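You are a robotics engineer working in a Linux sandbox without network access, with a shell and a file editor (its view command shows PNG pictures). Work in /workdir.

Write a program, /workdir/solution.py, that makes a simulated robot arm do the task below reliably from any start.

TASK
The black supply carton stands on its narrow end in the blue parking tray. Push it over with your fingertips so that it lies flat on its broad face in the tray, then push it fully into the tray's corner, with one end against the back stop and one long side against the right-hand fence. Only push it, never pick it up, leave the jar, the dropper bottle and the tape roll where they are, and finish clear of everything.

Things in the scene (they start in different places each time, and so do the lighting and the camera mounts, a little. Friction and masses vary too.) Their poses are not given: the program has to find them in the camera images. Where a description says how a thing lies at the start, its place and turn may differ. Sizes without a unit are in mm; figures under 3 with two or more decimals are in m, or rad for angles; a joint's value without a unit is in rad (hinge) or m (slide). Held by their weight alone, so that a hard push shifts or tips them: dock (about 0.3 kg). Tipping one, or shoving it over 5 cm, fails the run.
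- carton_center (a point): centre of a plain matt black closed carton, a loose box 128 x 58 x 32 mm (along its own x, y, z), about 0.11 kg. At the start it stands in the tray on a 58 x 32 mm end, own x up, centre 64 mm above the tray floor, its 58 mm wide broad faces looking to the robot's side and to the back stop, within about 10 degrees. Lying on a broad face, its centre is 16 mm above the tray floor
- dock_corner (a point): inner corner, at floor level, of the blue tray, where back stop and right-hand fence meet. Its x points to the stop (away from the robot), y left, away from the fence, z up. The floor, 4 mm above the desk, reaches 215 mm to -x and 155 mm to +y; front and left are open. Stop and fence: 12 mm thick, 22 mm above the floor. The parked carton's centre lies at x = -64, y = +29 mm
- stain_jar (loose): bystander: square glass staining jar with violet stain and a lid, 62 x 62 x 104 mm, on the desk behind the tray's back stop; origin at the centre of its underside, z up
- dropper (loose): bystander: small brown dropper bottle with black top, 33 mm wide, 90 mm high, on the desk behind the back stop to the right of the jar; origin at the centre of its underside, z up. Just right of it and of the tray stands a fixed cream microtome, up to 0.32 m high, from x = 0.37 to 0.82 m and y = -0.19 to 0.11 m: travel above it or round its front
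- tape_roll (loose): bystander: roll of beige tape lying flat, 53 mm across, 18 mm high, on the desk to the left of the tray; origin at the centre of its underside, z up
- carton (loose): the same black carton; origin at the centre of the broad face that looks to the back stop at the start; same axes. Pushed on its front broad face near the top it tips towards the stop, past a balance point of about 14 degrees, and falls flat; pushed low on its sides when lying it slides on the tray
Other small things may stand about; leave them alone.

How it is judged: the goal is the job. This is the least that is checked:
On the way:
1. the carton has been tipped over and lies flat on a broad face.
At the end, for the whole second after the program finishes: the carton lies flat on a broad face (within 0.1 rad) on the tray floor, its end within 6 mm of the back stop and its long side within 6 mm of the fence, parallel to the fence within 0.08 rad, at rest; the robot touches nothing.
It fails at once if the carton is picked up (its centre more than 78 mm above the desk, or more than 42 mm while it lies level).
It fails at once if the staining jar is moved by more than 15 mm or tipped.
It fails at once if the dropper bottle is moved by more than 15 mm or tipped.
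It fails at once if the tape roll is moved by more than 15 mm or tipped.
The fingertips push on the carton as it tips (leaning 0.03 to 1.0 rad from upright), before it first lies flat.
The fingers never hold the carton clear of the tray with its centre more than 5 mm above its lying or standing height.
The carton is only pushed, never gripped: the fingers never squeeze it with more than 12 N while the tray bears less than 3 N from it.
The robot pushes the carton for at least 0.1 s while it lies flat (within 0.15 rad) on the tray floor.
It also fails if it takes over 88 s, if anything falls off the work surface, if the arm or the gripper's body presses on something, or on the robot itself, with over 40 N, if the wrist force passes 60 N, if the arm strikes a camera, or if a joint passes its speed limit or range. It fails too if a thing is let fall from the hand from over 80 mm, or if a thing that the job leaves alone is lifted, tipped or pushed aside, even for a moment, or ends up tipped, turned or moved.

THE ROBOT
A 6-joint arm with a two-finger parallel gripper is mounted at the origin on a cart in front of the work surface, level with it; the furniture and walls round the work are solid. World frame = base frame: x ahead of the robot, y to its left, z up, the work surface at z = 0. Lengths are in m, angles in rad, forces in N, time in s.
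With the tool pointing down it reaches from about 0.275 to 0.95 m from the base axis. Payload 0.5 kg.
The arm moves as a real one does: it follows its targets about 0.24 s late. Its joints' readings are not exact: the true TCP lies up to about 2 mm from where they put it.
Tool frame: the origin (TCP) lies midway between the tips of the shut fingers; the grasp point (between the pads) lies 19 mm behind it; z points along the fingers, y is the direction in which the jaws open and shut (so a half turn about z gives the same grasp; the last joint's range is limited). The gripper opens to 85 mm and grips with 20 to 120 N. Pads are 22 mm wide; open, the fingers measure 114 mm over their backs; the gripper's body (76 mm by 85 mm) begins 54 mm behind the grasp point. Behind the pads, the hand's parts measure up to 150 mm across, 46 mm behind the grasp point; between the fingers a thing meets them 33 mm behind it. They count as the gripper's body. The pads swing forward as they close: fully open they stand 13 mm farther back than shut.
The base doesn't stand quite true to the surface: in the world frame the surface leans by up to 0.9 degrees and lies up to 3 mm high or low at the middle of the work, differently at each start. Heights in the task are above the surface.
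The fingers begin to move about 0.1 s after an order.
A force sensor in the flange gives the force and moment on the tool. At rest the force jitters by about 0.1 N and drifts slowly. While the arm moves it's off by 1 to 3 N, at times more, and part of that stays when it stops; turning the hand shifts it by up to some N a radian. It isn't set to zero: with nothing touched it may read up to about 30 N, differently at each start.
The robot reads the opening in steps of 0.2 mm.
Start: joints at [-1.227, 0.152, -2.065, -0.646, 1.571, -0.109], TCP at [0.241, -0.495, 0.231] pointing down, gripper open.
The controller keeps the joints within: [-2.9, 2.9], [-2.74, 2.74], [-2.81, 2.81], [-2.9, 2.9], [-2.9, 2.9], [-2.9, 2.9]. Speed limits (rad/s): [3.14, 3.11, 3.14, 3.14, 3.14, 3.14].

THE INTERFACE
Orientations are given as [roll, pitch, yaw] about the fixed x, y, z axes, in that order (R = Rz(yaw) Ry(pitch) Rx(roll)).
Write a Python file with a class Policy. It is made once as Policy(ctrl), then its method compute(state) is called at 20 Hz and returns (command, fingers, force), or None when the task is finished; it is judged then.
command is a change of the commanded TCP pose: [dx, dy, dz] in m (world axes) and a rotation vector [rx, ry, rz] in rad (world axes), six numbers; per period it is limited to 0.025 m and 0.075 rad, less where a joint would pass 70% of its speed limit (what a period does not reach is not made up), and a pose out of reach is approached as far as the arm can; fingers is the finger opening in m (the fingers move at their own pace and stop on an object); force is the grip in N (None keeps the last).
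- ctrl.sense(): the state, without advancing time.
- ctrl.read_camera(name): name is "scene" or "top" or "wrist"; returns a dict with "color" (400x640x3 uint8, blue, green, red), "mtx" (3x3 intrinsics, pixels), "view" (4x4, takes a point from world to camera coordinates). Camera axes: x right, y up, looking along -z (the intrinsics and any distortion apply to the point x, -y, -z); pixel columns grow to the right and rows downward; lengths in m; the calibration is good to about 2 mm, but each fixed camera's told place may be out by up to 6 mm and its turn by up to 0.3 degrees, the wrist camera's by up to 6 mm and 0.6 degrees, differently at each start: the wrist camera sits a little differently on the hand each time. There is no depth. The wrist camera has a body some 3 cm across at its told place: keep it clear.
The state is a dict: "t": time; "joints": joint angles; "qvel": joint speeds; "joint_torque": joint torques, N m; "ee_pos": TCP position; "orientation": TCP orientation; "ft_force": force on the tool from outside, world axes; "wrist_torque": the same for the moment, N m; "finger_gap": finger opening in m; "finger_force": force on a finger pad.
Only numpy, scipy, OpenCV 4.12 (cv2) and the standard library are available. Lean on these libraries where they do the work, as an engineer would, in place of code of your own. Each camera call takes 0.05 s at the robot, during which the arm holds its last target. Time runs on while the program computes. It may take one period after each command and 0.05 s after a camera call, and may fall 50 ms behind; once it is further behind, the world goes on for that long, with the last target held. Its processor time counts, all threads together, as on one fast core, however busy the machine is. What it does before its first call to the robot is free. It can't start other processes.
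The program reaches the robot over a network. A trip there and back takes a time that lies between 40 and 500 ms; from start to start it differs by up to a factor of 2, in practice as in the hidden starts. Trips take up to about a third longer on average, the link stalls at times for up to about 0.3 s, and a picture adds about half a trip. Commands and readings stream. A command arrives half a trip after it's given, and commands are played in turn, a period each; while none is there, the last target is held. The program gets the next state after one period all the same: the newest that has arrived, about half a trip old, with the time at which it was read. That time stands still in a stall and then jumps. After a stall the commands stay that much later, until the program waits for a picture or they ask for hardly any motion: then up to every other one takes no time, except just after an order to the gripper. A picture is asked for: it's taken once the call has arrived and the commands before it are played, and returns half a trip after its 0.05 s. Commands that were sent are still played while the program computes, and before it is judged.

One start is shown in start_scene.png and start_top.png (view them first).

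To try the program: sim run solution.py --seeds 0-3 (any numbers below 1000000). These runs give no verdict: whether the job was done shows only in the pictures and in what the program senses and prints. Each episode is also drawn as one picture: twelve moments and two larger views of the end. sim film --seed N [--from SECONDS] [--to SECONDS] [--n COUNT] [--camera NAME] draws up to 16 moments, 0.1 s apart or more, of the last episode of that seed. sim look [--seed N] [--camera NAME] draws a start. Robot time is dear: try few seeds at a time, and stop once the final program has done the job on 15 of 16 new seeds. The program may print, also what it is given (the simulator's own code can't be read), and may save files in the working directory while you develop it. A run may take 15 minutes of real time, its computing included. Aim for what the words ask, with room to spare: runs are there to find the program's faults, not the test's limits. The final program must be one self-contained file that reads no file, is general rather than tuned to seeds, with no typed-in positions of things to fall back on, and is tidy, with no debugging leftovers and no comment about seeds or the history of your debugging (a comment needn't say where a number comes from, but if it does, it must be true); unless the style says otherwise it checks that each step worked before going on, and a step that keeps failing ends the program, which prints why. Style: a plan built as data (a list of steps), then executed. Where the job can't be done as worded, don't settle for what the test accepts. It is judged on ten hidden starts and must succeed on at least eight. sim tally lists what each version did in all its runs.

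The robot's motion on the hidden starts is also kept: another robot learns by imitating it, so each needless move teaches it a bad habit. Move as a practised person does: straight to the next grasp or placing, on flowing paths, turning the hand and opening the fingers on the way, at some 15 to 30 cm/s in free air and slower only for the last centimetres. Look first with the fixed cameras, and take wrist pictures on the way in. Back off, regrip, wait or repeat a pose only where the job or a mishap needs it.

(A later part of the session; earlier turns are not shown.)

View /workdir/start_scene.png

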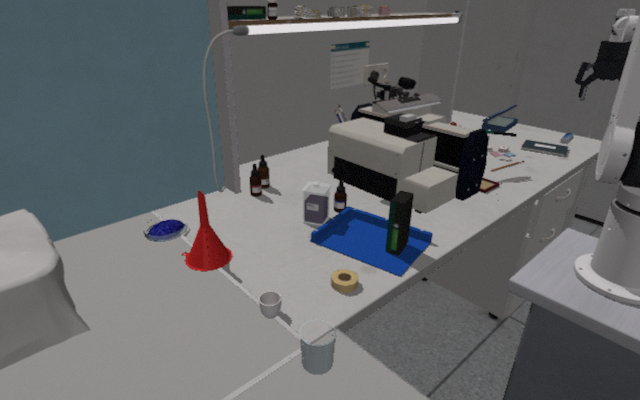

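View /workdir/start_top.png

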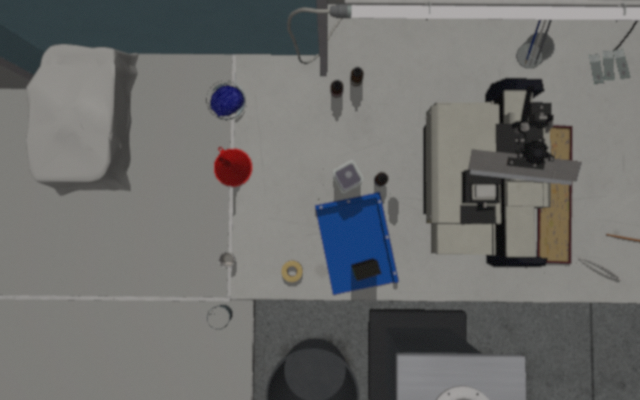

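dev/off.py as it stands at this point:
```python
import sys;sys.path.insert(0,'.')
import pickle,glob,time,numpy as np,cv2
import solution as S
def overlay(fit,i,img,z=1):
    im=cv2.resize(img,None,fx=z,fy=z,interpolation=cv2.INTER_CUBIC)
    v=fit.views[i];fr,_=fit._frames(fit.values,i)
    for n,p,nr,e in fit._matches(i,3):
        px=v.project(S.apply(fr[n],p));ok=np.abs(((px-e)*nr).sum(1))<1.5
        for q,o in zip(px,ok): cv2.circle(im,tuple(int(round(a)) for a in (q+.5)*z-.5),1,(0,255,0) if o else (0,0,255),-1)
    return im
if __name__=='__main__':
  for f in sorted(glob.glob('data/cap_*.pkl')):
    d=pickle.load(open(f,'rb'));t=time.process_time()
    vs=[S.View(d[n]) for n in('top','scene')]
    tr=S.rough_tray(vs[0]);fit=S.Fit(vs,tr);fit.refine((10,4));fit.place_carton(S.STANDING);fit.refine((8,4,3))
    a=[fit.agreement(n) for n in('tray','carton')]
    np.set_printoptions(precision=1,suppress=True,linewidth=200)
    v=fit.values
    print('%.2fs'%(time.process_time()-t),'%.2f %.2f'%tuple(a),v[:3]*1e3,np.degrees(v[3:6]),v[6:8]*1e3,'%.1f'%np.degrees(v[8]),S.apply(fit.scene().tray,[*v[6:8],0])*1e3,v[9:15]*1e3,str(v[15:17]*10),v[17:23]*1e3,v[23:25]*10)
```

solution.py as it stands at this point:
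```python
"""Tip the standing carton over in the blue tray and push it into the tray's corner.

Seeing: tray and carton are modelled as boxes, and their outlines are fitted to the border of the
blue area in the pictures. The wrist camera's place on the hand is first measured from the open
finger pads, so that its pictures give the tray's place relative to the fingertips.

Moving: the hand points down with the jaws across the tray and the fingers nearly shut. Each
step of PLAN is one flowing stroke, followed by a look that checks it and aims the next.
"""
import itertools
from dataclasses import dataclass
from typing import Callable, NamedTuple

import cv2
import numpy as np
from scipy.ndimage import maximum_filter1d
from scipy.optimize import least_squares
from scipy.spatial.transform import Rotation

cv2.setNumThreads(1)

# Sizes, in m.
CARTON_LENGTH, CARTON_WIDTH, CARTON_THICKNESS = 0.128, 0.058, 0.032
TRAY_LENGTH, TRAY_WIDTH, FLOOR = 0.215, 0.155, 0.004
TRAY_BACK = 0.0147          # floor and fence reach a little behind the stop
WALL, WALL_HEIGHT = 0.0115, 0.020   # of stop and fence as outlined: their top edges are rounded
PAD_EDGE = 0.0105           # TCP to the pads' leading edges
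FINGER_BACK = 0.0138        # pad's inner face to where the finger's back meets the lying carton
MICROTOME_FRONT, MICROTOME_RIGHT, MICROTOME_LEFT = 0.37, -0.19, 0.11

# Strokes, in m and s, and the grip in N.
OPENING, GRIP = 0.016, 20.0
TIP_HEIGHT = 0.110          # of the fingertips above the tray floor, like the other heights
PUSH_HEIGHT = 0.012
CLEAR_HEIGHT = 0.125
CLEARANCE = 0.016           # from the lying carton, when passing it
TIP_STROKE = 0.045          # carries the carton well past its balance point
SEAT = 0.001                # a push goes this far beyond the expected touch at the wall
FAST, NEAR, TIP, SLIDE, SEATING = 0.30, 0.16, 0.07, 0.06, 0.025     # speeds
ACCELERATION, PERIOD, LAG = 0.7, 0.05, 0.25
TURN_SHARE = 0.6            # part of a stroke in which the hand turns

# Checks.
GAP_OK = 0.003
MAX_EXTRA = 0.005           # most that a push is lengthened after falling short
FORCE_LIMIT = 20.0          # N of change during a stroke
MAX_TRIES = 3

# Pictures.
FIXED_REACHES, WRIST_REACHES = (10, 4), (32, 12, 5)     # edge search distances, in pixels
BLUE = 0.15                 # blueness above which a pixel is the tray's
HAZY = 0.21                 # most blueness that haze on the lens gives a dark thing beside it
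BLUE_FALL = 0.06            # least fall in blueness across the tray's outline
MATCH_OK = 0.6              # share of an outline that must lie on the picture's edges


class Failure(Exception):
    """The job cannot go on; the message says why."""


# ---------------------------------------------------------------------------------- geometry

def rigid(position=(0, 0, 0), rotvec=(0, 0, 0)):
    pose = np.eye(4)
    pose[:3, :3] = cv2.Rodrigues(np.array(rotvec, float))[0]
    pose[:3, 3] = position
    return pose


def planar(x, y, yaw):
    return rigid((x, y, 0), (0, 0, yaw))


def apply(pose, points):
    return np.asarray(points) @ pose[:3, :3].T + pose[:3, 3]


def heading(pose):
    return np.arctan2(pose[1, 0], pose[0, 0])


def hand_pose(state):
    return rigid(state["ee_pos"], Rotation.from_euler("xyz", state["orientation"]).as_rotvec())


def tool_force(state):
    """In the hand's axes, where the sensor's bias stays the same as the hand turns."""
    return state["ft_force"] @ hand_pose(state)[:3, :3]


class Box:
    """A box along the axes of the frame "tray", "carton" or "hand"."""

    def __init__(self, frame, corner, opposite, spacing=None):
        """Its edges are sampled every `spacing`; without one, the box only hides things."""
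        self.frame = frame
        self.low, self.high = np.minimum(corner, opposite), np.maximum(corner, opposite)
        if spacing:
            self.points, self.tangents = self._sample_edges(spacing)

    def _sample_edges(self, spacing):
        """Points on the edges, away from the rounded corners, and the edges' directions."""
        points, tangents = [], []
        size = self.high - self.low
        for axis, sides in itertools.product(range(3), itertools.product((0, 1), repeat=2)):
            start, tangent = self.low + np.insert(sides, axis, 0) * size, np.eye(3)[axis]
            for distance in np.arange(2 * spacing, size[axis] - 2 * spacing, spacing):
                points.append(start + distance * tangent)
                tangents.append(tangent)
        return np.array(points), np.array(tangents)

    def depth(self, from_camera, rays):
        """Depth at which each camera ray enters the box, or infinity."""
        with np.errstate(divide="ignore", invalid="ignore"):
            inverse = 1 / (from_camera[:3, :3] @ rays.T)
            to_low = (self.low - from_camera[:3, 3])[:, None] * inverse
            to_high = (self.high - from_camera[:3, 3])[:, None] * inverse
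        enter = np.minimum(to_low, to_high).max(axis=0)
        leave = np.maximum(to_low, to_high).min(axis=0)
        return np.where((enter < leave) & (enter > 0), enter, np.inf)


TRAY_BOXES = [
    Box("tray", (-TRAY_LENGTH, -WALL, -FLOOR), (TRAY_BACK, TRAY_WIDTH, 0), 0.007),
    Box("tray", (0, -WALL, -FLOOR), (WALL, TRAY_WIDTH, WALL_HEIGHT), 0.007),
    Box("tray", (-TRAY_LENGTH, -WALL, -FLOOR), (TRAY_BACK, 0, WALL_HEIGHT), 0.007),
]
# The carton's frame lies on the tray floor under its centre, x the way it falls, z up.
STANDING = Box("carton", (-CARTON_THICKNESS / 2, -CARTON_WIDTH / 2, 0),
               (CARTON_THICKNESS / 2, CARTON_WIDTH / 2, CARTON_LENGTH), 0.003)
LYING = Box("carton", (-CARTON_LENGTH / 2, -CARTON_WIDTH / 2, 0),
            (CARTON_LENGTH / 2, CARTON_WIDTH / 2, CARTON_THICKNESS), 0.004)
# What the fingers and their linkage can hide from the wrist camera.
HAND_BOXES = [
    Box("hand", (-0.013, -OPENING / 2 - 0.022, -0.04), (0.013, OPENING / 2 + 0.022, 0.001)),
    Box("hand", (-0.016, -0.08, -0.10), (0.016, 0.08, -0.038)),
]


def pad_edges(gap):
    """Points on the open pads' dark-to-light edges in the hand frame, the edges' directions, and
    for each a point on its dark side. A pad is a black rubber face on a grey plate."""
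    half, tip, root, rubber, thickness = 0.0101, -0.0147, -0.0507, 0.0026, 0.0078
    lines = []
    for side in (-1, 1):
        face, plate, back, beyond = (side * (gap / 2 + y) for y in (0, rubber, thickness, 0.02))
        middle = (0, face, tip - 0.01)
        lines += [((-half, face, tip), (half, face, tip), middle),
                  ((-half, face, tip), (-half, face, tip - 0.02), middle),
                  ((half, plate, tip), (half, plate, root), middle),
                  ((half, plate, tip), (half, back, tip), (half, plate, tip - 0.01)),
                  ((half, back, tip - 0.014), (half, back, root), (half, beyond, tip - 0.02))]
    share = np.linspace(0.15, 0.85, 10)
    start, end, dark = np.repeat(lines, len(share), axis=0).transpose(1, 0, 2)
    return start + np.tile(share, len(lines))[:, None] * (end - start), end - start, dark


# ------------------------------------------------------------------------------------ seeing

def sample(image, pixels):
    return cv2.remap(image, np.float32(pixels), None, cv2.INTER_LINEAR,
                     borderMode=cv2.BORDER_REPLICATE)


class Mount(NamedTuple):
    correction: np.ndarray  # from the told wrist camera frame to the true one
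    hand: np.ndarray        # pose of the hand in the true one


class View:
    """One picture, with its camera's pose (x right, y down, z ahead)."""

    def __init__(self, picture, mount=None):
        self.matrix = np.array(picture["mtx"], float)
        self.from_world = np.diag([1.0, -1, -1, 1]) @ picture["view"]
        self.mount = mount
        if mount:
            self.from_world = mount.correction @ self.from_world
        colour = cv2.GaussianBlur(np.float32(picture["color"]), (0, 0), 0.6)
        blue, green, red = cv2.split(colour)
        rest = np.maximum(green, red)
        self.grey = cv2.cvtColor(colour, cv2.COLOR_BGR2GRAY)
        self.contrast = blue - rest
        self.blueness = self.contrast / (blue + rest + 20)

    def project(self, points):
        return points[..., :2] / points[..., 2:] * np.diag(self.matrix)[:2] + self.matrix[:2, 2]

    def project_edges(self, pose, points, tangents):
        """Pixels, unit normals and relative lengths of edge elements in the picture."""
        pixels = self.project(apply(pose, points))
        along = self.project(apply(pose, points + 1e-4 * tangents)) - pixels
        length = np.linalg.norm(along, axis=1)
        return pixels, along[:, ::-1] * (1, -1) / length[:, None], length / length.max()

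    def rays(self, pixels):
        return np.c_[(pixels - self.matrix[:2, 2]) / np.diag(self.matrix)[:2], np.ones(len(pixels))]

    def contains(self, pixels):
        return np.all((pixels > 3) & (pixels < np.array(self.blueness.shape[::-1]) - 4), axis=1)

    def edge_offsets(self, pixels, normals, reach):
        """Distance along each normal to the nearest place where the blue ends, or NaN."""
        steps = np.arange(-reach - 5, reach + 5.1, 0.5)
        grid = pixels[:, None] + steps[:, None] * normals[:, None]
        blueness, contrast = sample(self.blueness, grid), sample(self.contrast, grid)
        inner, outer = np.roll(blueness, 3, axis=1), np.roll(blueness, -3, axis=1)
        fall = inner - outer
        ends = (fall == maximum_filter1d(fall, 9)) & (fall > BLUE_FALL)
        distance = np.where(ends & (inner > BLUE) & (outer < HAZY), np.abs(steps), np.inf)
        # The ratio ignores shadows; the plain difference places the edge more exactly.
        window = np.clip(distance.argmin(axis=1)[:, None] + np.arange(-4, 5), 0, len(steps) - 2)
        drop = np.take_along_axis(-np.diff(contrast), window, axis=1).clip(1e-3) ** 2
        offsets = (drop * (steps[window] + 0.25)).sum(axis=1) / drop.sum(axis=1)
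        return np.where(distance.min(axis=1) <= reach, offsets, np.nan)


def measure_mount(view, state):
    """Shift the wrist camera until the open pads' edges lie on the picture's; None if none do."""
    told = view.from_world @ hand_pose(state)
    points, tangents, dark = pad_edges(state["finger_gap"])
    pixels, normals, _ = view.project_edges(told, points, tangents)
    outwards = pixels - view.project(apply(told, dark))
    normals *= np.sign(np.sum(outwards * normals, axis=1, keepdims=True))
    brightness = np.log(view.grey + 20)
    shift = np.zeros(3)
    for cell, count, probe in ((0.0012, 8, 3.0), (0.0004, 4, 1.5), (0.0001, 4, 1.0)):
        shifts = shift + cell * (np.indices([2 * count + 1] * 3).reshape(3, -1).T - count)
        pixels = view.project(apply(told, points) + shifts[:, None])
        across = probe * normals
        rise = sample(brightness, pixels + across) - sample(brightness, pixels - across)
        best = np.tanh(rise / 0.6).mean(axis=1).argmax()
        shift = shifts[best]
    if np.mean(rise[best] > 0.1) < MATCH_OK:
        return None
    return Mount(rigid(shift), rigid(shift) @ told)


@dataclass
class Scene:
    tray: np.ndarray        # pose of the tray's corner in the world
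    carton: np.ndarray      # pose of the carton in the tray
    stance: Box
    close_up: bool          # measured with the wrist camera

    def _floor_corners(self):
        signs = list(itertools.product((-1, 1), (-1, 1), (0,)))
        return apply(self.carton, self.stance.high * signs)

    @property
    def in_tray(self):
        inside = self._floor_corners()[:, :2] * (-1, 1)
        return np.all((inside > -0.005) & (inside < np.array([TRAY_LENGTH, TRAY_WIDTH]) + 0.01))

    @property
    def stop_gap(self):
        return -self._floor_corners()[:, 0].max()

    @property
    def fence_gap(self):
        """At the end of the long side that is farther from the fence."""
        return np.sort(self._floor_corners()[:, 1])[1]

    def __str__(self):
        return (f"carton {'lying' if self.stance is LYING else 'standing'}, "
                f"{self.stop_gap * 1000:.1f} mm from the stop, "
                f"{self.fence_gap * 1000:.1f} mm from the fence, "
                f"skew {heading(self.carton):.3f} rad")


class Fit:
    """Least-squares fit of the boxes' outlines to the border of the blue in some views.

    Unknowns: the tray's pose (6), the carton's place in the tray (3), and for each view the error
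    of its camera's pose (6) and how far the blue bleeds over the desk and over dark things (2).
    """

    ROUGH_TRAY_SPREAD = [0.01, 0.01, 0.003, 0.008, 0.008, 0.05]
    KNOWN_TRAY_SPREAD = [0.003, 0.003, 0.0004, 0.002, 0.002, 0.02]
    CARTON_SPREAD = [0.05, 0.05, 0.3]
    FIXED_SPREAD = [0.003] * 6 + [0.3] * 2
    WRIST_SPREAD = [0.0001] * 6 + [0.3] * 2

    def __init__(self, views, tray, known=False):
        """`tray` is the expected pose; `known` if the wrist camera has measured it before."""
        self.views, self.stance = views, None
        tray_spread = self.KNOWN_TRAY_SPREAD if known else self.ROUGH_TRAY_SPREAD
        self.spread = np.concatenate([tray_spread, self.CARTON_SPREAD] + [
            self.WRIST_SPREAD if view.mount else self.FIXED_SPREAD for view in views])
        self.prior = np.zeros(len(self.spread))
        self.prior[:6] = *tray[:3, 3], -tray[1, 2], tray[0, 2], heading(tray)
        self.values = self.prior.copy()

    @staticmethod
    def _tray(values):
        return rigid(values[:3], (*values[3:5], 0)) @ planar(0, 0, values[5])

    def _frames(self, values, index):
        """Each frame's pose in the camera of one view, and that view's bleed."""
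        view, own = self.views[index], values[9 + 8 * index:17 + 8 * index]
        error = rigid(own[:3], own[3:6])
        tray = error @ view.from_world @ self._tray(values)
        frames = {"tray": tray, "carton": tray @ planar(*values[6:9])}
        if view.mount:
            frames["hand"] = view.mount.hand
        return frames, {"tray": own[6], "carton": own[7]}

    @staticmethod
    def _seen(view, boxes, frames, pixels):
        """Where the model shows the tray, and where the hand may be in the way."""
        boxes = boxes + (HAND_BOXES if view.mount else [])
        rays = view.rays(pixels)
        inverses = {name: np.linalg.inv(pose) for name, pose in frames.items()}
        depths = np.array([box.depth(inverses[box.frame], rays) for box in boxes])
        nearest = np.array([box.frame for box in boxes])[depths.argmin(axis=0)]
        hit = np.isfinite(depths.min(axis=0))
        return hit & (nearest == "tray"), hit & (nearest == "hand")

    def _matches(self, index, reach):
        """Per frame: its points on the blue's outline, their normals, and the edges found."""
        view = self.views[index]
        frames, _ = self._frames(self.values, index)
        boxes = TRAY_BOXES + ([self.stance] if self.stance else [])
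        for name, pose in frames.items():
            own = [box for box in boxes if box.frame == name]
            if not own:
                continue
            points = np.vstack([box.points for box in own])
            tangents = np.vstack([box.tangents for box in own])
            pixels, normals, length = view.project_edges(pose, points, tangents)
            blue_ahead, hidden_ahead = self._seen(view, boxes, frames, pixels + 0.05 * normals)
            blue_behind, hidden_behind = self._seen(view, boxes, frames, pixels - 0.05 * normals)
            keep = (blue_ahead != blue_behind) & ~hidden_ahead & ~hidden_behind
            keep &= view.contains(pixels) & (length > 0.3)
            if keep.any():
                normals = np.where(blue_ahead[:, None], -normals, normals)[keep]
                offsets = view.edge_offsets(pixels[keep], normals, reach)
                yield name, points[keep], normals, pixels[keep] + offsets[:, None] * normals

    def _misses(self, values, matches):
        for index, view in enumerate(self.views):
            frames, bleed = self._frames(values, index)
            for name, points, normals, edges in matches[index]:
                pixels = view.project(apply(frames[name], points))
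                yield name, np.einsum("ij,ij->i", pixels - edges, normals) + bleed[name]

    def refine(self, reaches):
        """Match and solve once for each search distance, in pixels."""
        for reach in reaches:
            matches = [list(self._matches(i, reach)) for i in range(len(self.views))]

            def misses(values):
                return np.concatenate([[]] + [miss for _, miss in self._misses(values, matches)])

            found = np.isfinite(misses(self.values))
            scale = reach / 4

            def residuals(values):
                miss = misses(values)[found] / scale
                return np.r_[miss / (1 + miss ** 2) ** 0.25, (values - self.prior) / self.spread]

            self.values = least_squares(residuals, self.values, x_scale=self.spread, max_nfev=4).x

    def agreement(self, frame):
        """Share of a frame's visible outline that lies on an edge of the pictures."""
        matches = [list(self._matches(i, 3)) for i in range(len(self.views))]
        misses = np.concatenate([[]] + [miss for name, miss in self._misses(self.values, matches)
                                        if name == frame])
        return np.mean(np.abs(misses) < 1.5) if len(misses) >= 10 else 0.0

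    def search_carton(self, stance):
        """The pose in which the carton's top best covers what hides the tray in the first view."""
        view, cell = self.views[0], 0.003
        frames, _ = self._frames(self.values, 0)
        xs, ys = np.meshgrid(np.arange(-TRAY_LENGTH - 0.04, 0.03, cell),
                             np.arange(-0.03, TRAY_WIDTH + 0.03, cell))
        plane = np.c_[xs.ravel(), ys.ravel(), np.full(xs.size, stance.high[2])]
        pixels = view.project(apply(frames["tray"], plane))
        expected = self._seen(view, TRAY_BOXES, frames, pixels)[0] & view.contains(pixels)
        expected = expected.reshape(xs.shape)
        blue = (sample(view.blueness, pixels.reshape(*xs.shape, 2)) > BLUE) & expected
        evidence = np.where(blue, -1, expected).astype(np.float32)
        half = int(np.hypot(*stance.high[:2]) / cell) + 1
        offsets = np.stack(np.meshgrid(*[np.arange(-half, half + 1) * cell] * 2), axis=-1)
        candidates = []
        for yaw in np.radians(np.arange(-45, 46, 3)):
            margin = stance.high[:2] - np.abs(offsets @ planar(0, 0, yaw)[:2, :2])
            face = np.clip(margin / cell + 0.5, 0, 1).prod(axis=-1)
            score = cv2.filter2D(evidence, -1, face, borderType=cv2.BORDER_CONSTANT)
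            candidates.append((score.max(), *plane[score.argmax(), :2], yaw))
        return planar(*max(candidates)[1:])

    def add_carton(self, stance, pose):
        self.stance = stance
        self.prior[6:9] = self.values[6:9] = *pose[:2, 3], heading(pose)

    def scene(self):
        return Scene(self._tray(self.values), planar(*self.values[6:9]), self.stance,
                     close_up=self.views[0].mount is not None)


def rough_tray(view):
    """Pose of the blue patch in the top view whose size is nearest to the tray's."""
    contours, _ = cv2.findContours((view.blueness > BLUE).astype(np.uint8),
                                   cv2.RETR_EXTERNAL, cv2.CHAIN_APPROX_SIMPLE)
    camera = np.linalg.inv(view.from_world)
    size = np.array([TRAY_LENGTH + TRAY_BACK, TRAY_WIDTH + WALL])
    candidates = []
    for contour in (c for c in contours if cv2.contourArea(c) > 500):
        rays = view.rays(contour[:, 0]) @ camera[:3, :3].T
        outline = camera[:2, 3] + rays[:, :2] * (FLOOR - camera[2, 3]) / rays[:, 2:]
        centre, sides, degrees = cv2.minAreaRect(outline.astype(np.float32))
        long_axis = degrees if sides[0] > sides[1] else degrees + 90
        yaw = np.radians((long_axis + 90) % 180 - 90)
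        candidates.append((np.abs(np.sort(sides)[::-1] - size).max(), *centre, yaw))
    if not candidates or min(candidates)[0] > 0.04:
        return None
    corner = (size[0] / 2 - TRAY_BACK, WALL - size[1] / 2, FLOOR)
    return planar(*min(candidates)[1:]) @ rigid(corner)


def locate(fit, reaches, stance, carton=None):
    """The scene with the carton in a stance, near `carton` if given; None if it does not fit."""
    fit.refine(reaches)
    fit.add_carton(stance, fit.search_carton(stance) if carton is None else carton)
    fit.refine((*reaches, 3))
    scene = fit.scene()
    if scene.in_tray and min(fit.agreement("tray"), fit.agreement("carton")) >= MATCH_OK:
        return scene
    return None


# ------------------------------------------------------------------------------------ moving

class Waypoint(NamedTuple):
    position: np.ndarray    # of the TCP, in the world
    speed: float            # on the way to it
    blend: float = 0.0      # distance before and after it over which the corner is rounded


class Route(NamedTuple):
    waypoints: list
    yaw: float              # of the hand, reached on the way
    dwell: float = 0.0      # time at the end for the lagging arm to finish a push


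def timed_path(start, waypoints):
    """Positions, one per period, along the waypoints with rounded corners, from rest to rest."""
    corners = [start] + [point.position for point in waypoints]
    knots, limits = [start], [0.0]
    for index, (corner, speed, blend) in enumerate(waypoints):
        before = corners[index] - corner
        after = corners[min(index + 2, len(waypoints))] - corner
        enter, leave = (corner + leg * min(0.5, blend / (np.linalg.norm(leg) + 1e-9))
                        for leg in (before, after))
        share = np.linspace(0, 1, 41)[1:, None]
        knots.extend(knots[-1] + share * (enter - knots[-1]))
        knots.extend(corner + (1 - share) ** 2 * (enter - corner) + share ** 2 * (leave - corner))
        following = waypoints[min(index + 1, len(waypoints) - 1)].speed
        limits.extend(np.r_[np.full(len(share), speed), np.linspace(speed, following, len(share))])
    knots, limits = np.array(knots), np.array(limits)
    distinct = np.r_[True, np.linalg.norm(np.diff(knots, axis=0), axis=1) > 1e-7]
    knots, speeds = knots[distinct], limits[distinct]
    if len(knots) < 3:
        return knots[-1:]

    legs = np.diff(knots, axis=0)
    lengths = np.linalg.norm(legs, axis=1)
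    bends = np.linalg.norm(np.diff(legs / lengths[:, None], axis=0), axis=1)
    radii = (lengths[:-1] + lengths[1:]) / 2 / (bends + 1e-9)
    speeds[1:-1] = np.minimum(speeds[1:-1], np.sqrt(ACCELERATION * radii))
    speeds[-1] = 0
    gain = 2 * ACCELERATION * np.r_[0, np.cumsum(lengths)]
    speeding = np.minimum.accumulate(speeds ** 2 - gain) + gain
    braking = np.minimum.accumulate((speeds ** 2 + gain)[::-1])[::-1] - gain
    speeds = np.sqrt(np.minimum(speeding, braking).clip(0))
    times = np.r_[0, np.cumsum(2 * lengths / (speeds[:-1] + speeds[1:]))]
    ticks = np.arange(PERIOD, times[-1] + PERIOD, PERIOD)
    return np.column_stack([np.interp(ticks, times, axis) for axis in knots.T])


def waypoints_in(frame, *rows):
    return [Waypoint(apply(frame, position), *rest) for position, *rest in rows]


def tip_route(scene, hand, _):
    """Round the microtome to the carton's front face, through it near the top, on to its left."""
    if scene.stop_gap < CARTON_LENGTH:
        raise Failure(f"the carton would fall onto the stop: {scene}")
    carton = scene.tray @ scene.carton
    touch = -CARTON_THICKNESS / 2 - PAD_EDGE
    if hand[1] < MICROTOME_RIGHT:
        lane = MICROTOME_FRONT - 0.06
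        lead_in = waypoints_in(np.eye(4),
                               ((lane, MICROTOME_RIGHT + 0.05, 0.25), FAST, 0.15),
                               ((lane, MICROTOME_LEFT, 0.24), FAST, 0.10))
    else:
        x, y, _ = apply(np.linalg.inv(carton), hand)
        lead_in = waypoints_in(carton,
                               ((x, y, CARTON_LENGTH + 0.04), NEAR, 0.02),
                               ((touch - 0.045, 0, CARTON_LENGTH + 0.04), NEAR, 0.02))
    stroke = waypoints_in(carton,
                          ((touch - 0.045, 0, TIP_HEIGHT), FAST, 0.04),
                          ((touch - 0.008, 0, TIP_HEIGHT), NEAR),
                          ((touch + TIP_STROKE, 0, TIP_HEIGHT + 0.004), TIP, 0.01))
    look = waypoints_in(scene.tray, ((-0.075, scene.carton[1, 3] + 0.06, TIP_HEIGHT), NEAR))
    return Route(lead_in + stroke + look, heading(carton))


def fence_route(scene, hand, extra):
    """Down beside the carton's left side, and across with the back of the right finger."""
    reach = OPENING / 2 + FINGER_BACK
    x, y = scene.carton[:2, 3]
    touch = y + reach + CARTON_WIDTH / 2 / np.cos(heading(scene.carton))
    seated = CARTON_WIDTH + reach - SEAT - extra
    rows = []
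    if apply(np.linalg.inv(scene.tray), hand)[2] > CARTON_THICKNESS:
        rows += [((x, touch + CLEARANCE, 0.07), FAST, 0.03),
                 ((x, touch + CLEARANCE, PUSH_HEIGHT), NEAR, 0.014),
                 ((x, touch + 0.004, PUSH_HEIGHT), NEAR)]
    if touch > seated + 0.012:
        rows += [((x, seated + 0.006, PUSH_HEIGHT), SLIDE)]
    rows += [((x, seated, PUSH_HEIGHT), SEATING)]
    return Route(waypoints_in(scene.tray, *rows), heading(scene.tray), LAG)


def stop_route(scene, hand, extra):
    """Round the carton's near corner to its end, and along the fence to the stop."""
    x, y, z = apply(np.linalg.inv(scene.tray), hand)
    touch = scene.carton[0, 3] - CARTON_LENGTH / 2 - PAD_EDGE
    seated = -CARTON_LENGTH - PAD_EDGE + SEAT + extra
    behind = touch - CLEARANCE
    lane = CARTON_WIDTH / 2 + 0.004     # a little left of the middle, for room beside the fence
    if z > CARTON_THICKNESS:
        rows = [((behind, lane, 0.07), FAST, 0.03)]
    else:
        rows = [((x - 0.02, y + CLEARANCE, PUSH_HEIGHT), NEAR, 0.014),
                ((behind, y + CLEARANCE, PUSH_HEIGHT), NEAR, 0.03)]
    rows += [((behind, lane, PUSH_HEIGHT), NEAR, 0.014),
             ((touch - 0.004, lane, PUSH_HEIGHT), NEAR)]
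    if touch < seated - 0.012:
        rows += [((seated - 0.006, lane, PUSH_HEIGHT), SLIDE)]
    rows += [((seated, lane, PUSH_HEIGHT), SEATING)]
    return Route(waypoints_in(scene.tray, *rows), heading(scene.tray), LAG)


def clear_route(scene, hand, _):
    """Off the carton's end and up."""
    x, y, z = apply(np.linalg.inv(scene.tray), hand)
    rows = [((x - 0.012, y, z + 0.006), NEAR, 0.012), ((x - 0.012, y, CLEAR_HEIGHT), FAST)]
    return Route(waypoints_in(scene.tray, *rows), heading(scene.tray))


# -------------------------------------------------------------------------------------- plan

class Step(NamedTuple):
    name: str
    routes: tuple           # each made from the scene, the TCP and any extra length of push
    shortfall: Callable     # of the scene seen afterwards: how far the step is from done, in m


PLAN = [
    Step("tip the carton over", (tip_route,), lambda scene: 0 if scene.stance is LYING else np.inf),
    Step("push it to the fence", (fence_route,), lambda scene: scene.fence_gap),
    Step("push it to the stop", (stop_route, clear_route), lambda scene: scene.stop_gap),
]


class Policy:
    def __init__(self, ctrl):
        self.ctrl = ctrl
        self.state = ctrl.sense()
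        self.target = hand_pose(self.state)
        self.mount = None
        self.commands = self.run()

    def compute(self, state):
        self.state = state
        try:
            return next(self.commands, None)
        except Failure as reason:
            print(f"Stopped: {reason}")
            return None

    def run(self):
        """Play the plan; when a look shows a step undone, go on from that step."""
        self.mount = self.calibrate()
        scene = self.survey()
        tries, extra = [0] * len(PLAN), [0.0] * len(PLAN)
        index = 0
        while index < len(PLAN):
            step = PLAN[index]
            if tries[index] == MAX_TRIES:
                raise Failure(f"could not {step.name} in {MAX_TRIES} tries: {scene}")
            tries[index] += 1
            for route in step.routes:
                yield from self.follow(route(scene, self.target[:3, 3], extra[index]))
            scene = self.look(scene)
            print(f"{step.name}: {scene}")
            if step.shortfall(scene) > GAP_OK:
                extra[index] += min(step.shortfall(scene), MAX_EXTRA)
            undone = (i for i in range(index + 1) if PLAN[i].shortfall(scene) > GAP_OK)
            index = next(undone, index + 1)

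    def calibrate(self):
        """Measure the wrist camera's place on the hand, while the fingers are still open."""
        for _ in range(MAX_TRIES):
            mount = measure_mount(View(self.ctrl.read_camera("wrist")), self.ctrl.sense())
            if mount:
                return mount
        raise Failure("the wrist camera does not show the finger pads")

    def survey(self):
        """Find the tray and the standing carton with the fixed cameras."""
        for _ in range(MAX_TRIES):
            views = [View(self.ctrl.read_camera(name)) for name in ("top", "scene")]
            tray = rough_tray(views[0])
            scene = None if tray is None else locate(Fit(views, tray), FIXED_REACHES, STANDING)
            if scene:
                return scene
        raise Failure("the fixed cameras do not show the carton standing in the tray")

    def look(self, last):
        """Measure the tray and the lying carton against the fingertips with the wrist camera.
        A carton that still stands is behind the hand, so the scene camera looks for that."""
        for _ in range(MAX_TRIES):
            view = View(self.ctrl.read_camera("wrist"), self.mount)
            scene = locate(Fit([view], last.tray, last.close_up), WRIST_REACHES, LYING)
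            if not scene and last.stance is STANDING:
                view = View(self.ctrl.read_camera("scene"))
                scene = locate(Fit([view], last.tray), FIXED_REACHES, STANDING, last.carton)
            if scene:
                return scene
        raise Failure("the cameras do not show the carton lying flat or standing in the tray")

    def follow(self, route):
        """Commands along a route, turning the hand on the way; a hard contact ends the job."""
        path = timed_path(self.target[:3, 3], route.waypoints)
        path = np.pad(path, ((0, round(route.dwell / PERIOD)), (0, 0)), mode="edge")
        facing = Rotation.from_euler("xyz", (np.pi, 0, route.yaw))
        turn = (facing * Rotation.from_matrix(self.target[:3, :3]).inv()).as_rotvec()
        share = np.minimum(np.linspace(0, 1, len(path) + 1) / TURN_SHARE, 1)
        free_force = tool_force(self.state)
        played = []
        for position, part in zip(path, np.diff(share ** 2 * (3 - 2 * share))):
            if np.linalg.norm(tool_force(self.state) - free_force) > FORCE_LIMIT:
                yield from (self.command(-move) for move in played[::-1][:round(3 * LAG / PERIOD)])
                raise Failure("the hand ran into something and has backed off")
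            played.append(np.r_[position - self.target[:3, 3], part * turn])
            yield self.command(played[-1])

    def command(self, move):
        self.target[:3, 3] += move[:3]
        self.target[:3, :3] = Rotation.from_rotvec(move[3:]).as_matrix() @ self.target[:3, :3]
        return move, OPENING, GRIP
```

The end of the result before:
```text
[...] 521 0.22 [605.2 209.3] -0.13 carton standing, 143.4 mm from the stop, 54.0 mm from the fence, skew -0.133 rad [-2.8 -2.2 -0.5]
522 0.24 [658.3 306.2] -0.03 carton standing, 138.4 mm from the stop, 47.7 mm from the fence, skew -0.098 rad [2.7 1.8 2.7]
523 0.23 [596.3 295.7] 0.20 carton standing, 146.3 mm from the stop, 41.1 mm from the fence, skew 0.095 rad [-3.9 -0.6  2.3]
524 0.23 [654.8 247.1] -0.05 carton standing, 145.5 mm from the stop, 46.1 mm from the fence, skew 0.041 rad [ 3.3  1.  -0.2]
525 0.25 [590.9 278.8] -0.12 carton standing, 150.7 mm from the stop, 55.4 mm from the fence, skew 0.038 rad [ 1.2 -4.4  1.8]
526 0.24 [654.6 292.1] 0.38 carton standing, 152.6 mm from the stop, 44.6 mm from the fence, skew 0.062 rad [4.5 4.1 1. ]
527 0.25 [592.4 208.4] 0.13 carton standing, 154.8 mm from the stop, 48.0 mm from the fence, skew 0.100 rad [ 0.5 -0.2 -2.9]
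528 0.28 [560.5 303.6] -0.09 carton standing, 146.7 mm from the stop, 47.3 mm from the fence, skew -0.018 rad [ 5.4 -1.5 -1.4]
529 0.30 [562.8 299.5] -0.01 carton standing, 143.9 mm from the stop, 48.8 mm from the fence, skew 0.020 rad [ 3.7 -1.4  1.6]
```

```bash
cd /workdir; OMP_NUM_THREADS=1 python3 - <<'E'
import sys;sys.path.insert(0,'dev')
from off import *
np.set_printoptions(precision=1,suppress=True)
for f in glob.glob('data/[abcd]_*.pkl'):
    L=pickle.load(open(f,'rb'));W=np.array([s['ft_force'] for s in L['st']]);T=np.array([S.tool_force(s) for s in L['st']])
    n=lambda a:np.linalg.norm(a,axis=1).max()
    print(W[0],np.array([n(W-W[0]),n(T-T[0]),n(W[12:]-W[:-12]),n(T[12:]-T[:-12])]))
E
```

```text
[ 0.8 -5.6 -1.2] [ 5.5 10.7  2.7  4.6]
[-6.4 -0.8 -1.8] [6.6 5.6 3.9 3.9]
[ 0.6 -4.8 -2.1] [11.1  6.3  4.4  3.6]
[-0.2 -1.5 -7. ] [4.  4.4 2.9 2.9]
[-0.3 -0.2  4.3] [12.1 11.8  4.5  4.7]
[1.9 8.6 5. ] [ 5.  11.1  3.9  4.7]
[-2.2  6.6  0.7] [9.6 8.5 3.8 4. ]
[-2.5 -1.6 -3.2] [ 7.5 10.5  4.1  5. ]
[ 2.7  4.7 -7.9] [12.2  7.5  4.6  3.6]
[1.9 8.6 5. ] [ 4.7 10.7  3.2  4.7]
[ 1.4 -4.6  0.4] [5.5 9.  3.8 4.3]
[2.4 0.3 0.8] [3.9 3.3 3.3 3.4]
```

```bash
cd /workdir; python3 - <<'E'
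s=open('solution.py').read()
def rep(a,b):
    global s
    assert s.count(a)==1,(a,s.count(a)); s=s.replace(a,b)
a=s.index('def tool_force');b=s.index('class Box:');s=s[:a]+s[b:]
rep('''        free_force = tool_force(self.state)
        played = []
''','''        window = round(FORCE_WINDOW / PERIOD)
        forces, played = deque(maxlen=window), []
''')
rep('''            if np.linalg.norm(tool_force(self.state) - free_force) > FORCE_LIMIT:
                yield from (self.command(-move) for move in played[::-1][:round(3 * LAG / PERIOD)])
''','''            forces.append(np.array(self.state["ft_force"]))
            if np.linalg.norm(forces[-1] - forces[0]) > FORCE_LIMIT:
                yield from (self.command(-move) for move in reversed(played[-window:]))
''')
rep("FORCE_LIMIT = 20.0          # N of change during a stroke\n","FORCE_LIMIT, FORCE_WINDOW = 20.0, 0.7   # this change, in N, within this time is a collision\n")
rep("import itertools\n","import itertools\nfrom collections import deque\n")
open('solution.py','w').write(s)
E
sim run solution.py --seeds 100-105
```

```text
seed 100: ran (12.72 s, 0.08 s of it while the program computed)
  peaks (forces smoothed over 0.04 s; joint_speed as a share of its limit): {'wrist_N': 3.77, 'joint_speed': 0.3}
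  printed:
    tip the carton over: carton lying, 14.0 mm from the stop, 64.0 mm from the fence, skew 0.120 rad
    push it to the fence: carton lying, 19.6 mm from the stop, 0.4 mm from the fence, skew 0.001 rad
    push it to the stop: carton lying, 0.2 mm from the stop, 0.1 mm from the fence, skew -0.001 rad
seed 101: ran (12.77 s, 0.13 s of it while the program computed)
  peaks (forces smoothed over 0.04 s; joint_speed as a share of its limit): {'wrist_N': 1.88, 'joint_speed': 0.33}
  printed:
    tip the carton over: carton lying, 30.3 mm from the stop, 55.8 mm from the fence, skew -0.044 rad
    push it to the fence: carton lying, 29.7 mm from the stop, 0.3 mm from the fence, skew 0.001 rad
    push it to the stop: carton lying, -0.1 mm from the stop, 0.9 mm from the fence, skew 0.006 rad
seed 102: ran (13.1 s, 0.19 s of it while the program computed)
  peaks (forces smoothed over 0.04 s; joint_speed as a share of its limit): {'wrist_N': 1.92, 'joint_speed': 0.3}
  printed:
    tip the carton over: carton lying, 19.0 mm from the stop, 47.8 mm from the fence, skew 0.017 rad
    push it to the fence: carton lying, 18.2 mm from the stop, 0.6 mm from the fence, skew 0.002 rad
    push it to the stop: carton lying, -1.5 mm from the stop, 0.8 mm from the fence, skew 0.005 rad
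seed 103: ran (12.72 s, 0.24 s of it while the program computed)
  peaks (forces smoothed over 0.04 s; joint_speed as a share of its limit): {'wrist_N': 1.52, 'joint_speed': 0.3}
  printed:
    tip the carton over: carton lying, 13.4 mm from the stop, 43.9 mm from the fence, skew 0.049 rad
    push it to the fence: carton lying, 15.7 mm from the stop, 0.6 mm from the fence, skew -0.001 rad
    push it to the stop: carton lying, -0.2 mm from the stop, 0.4 mm from the fence, skew 0.002 rad
seed 104: ran (13.13 s, 0.07 s of it while the program computed)
  peaks (forces smoothed over 0.04 s; joint_speed as a share of its limit): {'wrist_N': 2.03, 'joint_speed': 0.31}
  printed:
    tip the carton over: carton lying, 26.7 mm from the stop, 51.9 mm from the fence, skew -0.028 rad
    push it to the fence: carton lying, 25.3 mm from the stop, 0.6 mm from the fence, skew 0.003 rad
    push it to the stop: carton lying, -0.1 mm from the stop, 0.4 mm from the fence, skew 0.001 rad
seed 105: ran (12.89 s, 0.07 s of it while the program computed)
  peaks (forces smoothed over 0.04 s; joint_speed as a share of its limit): {'wrist_N': 2.65, 'joint_speed': 0.31}
  printed:
    tip the carton over: carton lying, 29.2 mm from the stop, 41.1 mm from the fence, skew 0.011 rad
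    push it to the fence: carton lying, 29.1 mm from the stop, -0.5 mm from the fence, skew -0.000 rad
    push it to the stop: carton lying, 0.0 mm from the stop, 0.5 mm from the fence, skew 0.004 rad
seed 100 drawn, picture: /workdir/pics/film_30_100.png
seed 101 drawn, picture: /workdir/pics/film_30_101.png
seed 102 drawn, picture: /workdir/pics/film_30_102.png
seed 103 drawn, picture: /workdir/pics/film_30_103.png
seed 104 drawn, picture: /workdir/pics/film_30_104.png
seed 105 drawn, picture: /workdir/pics/film_30_105.png
6 run
```

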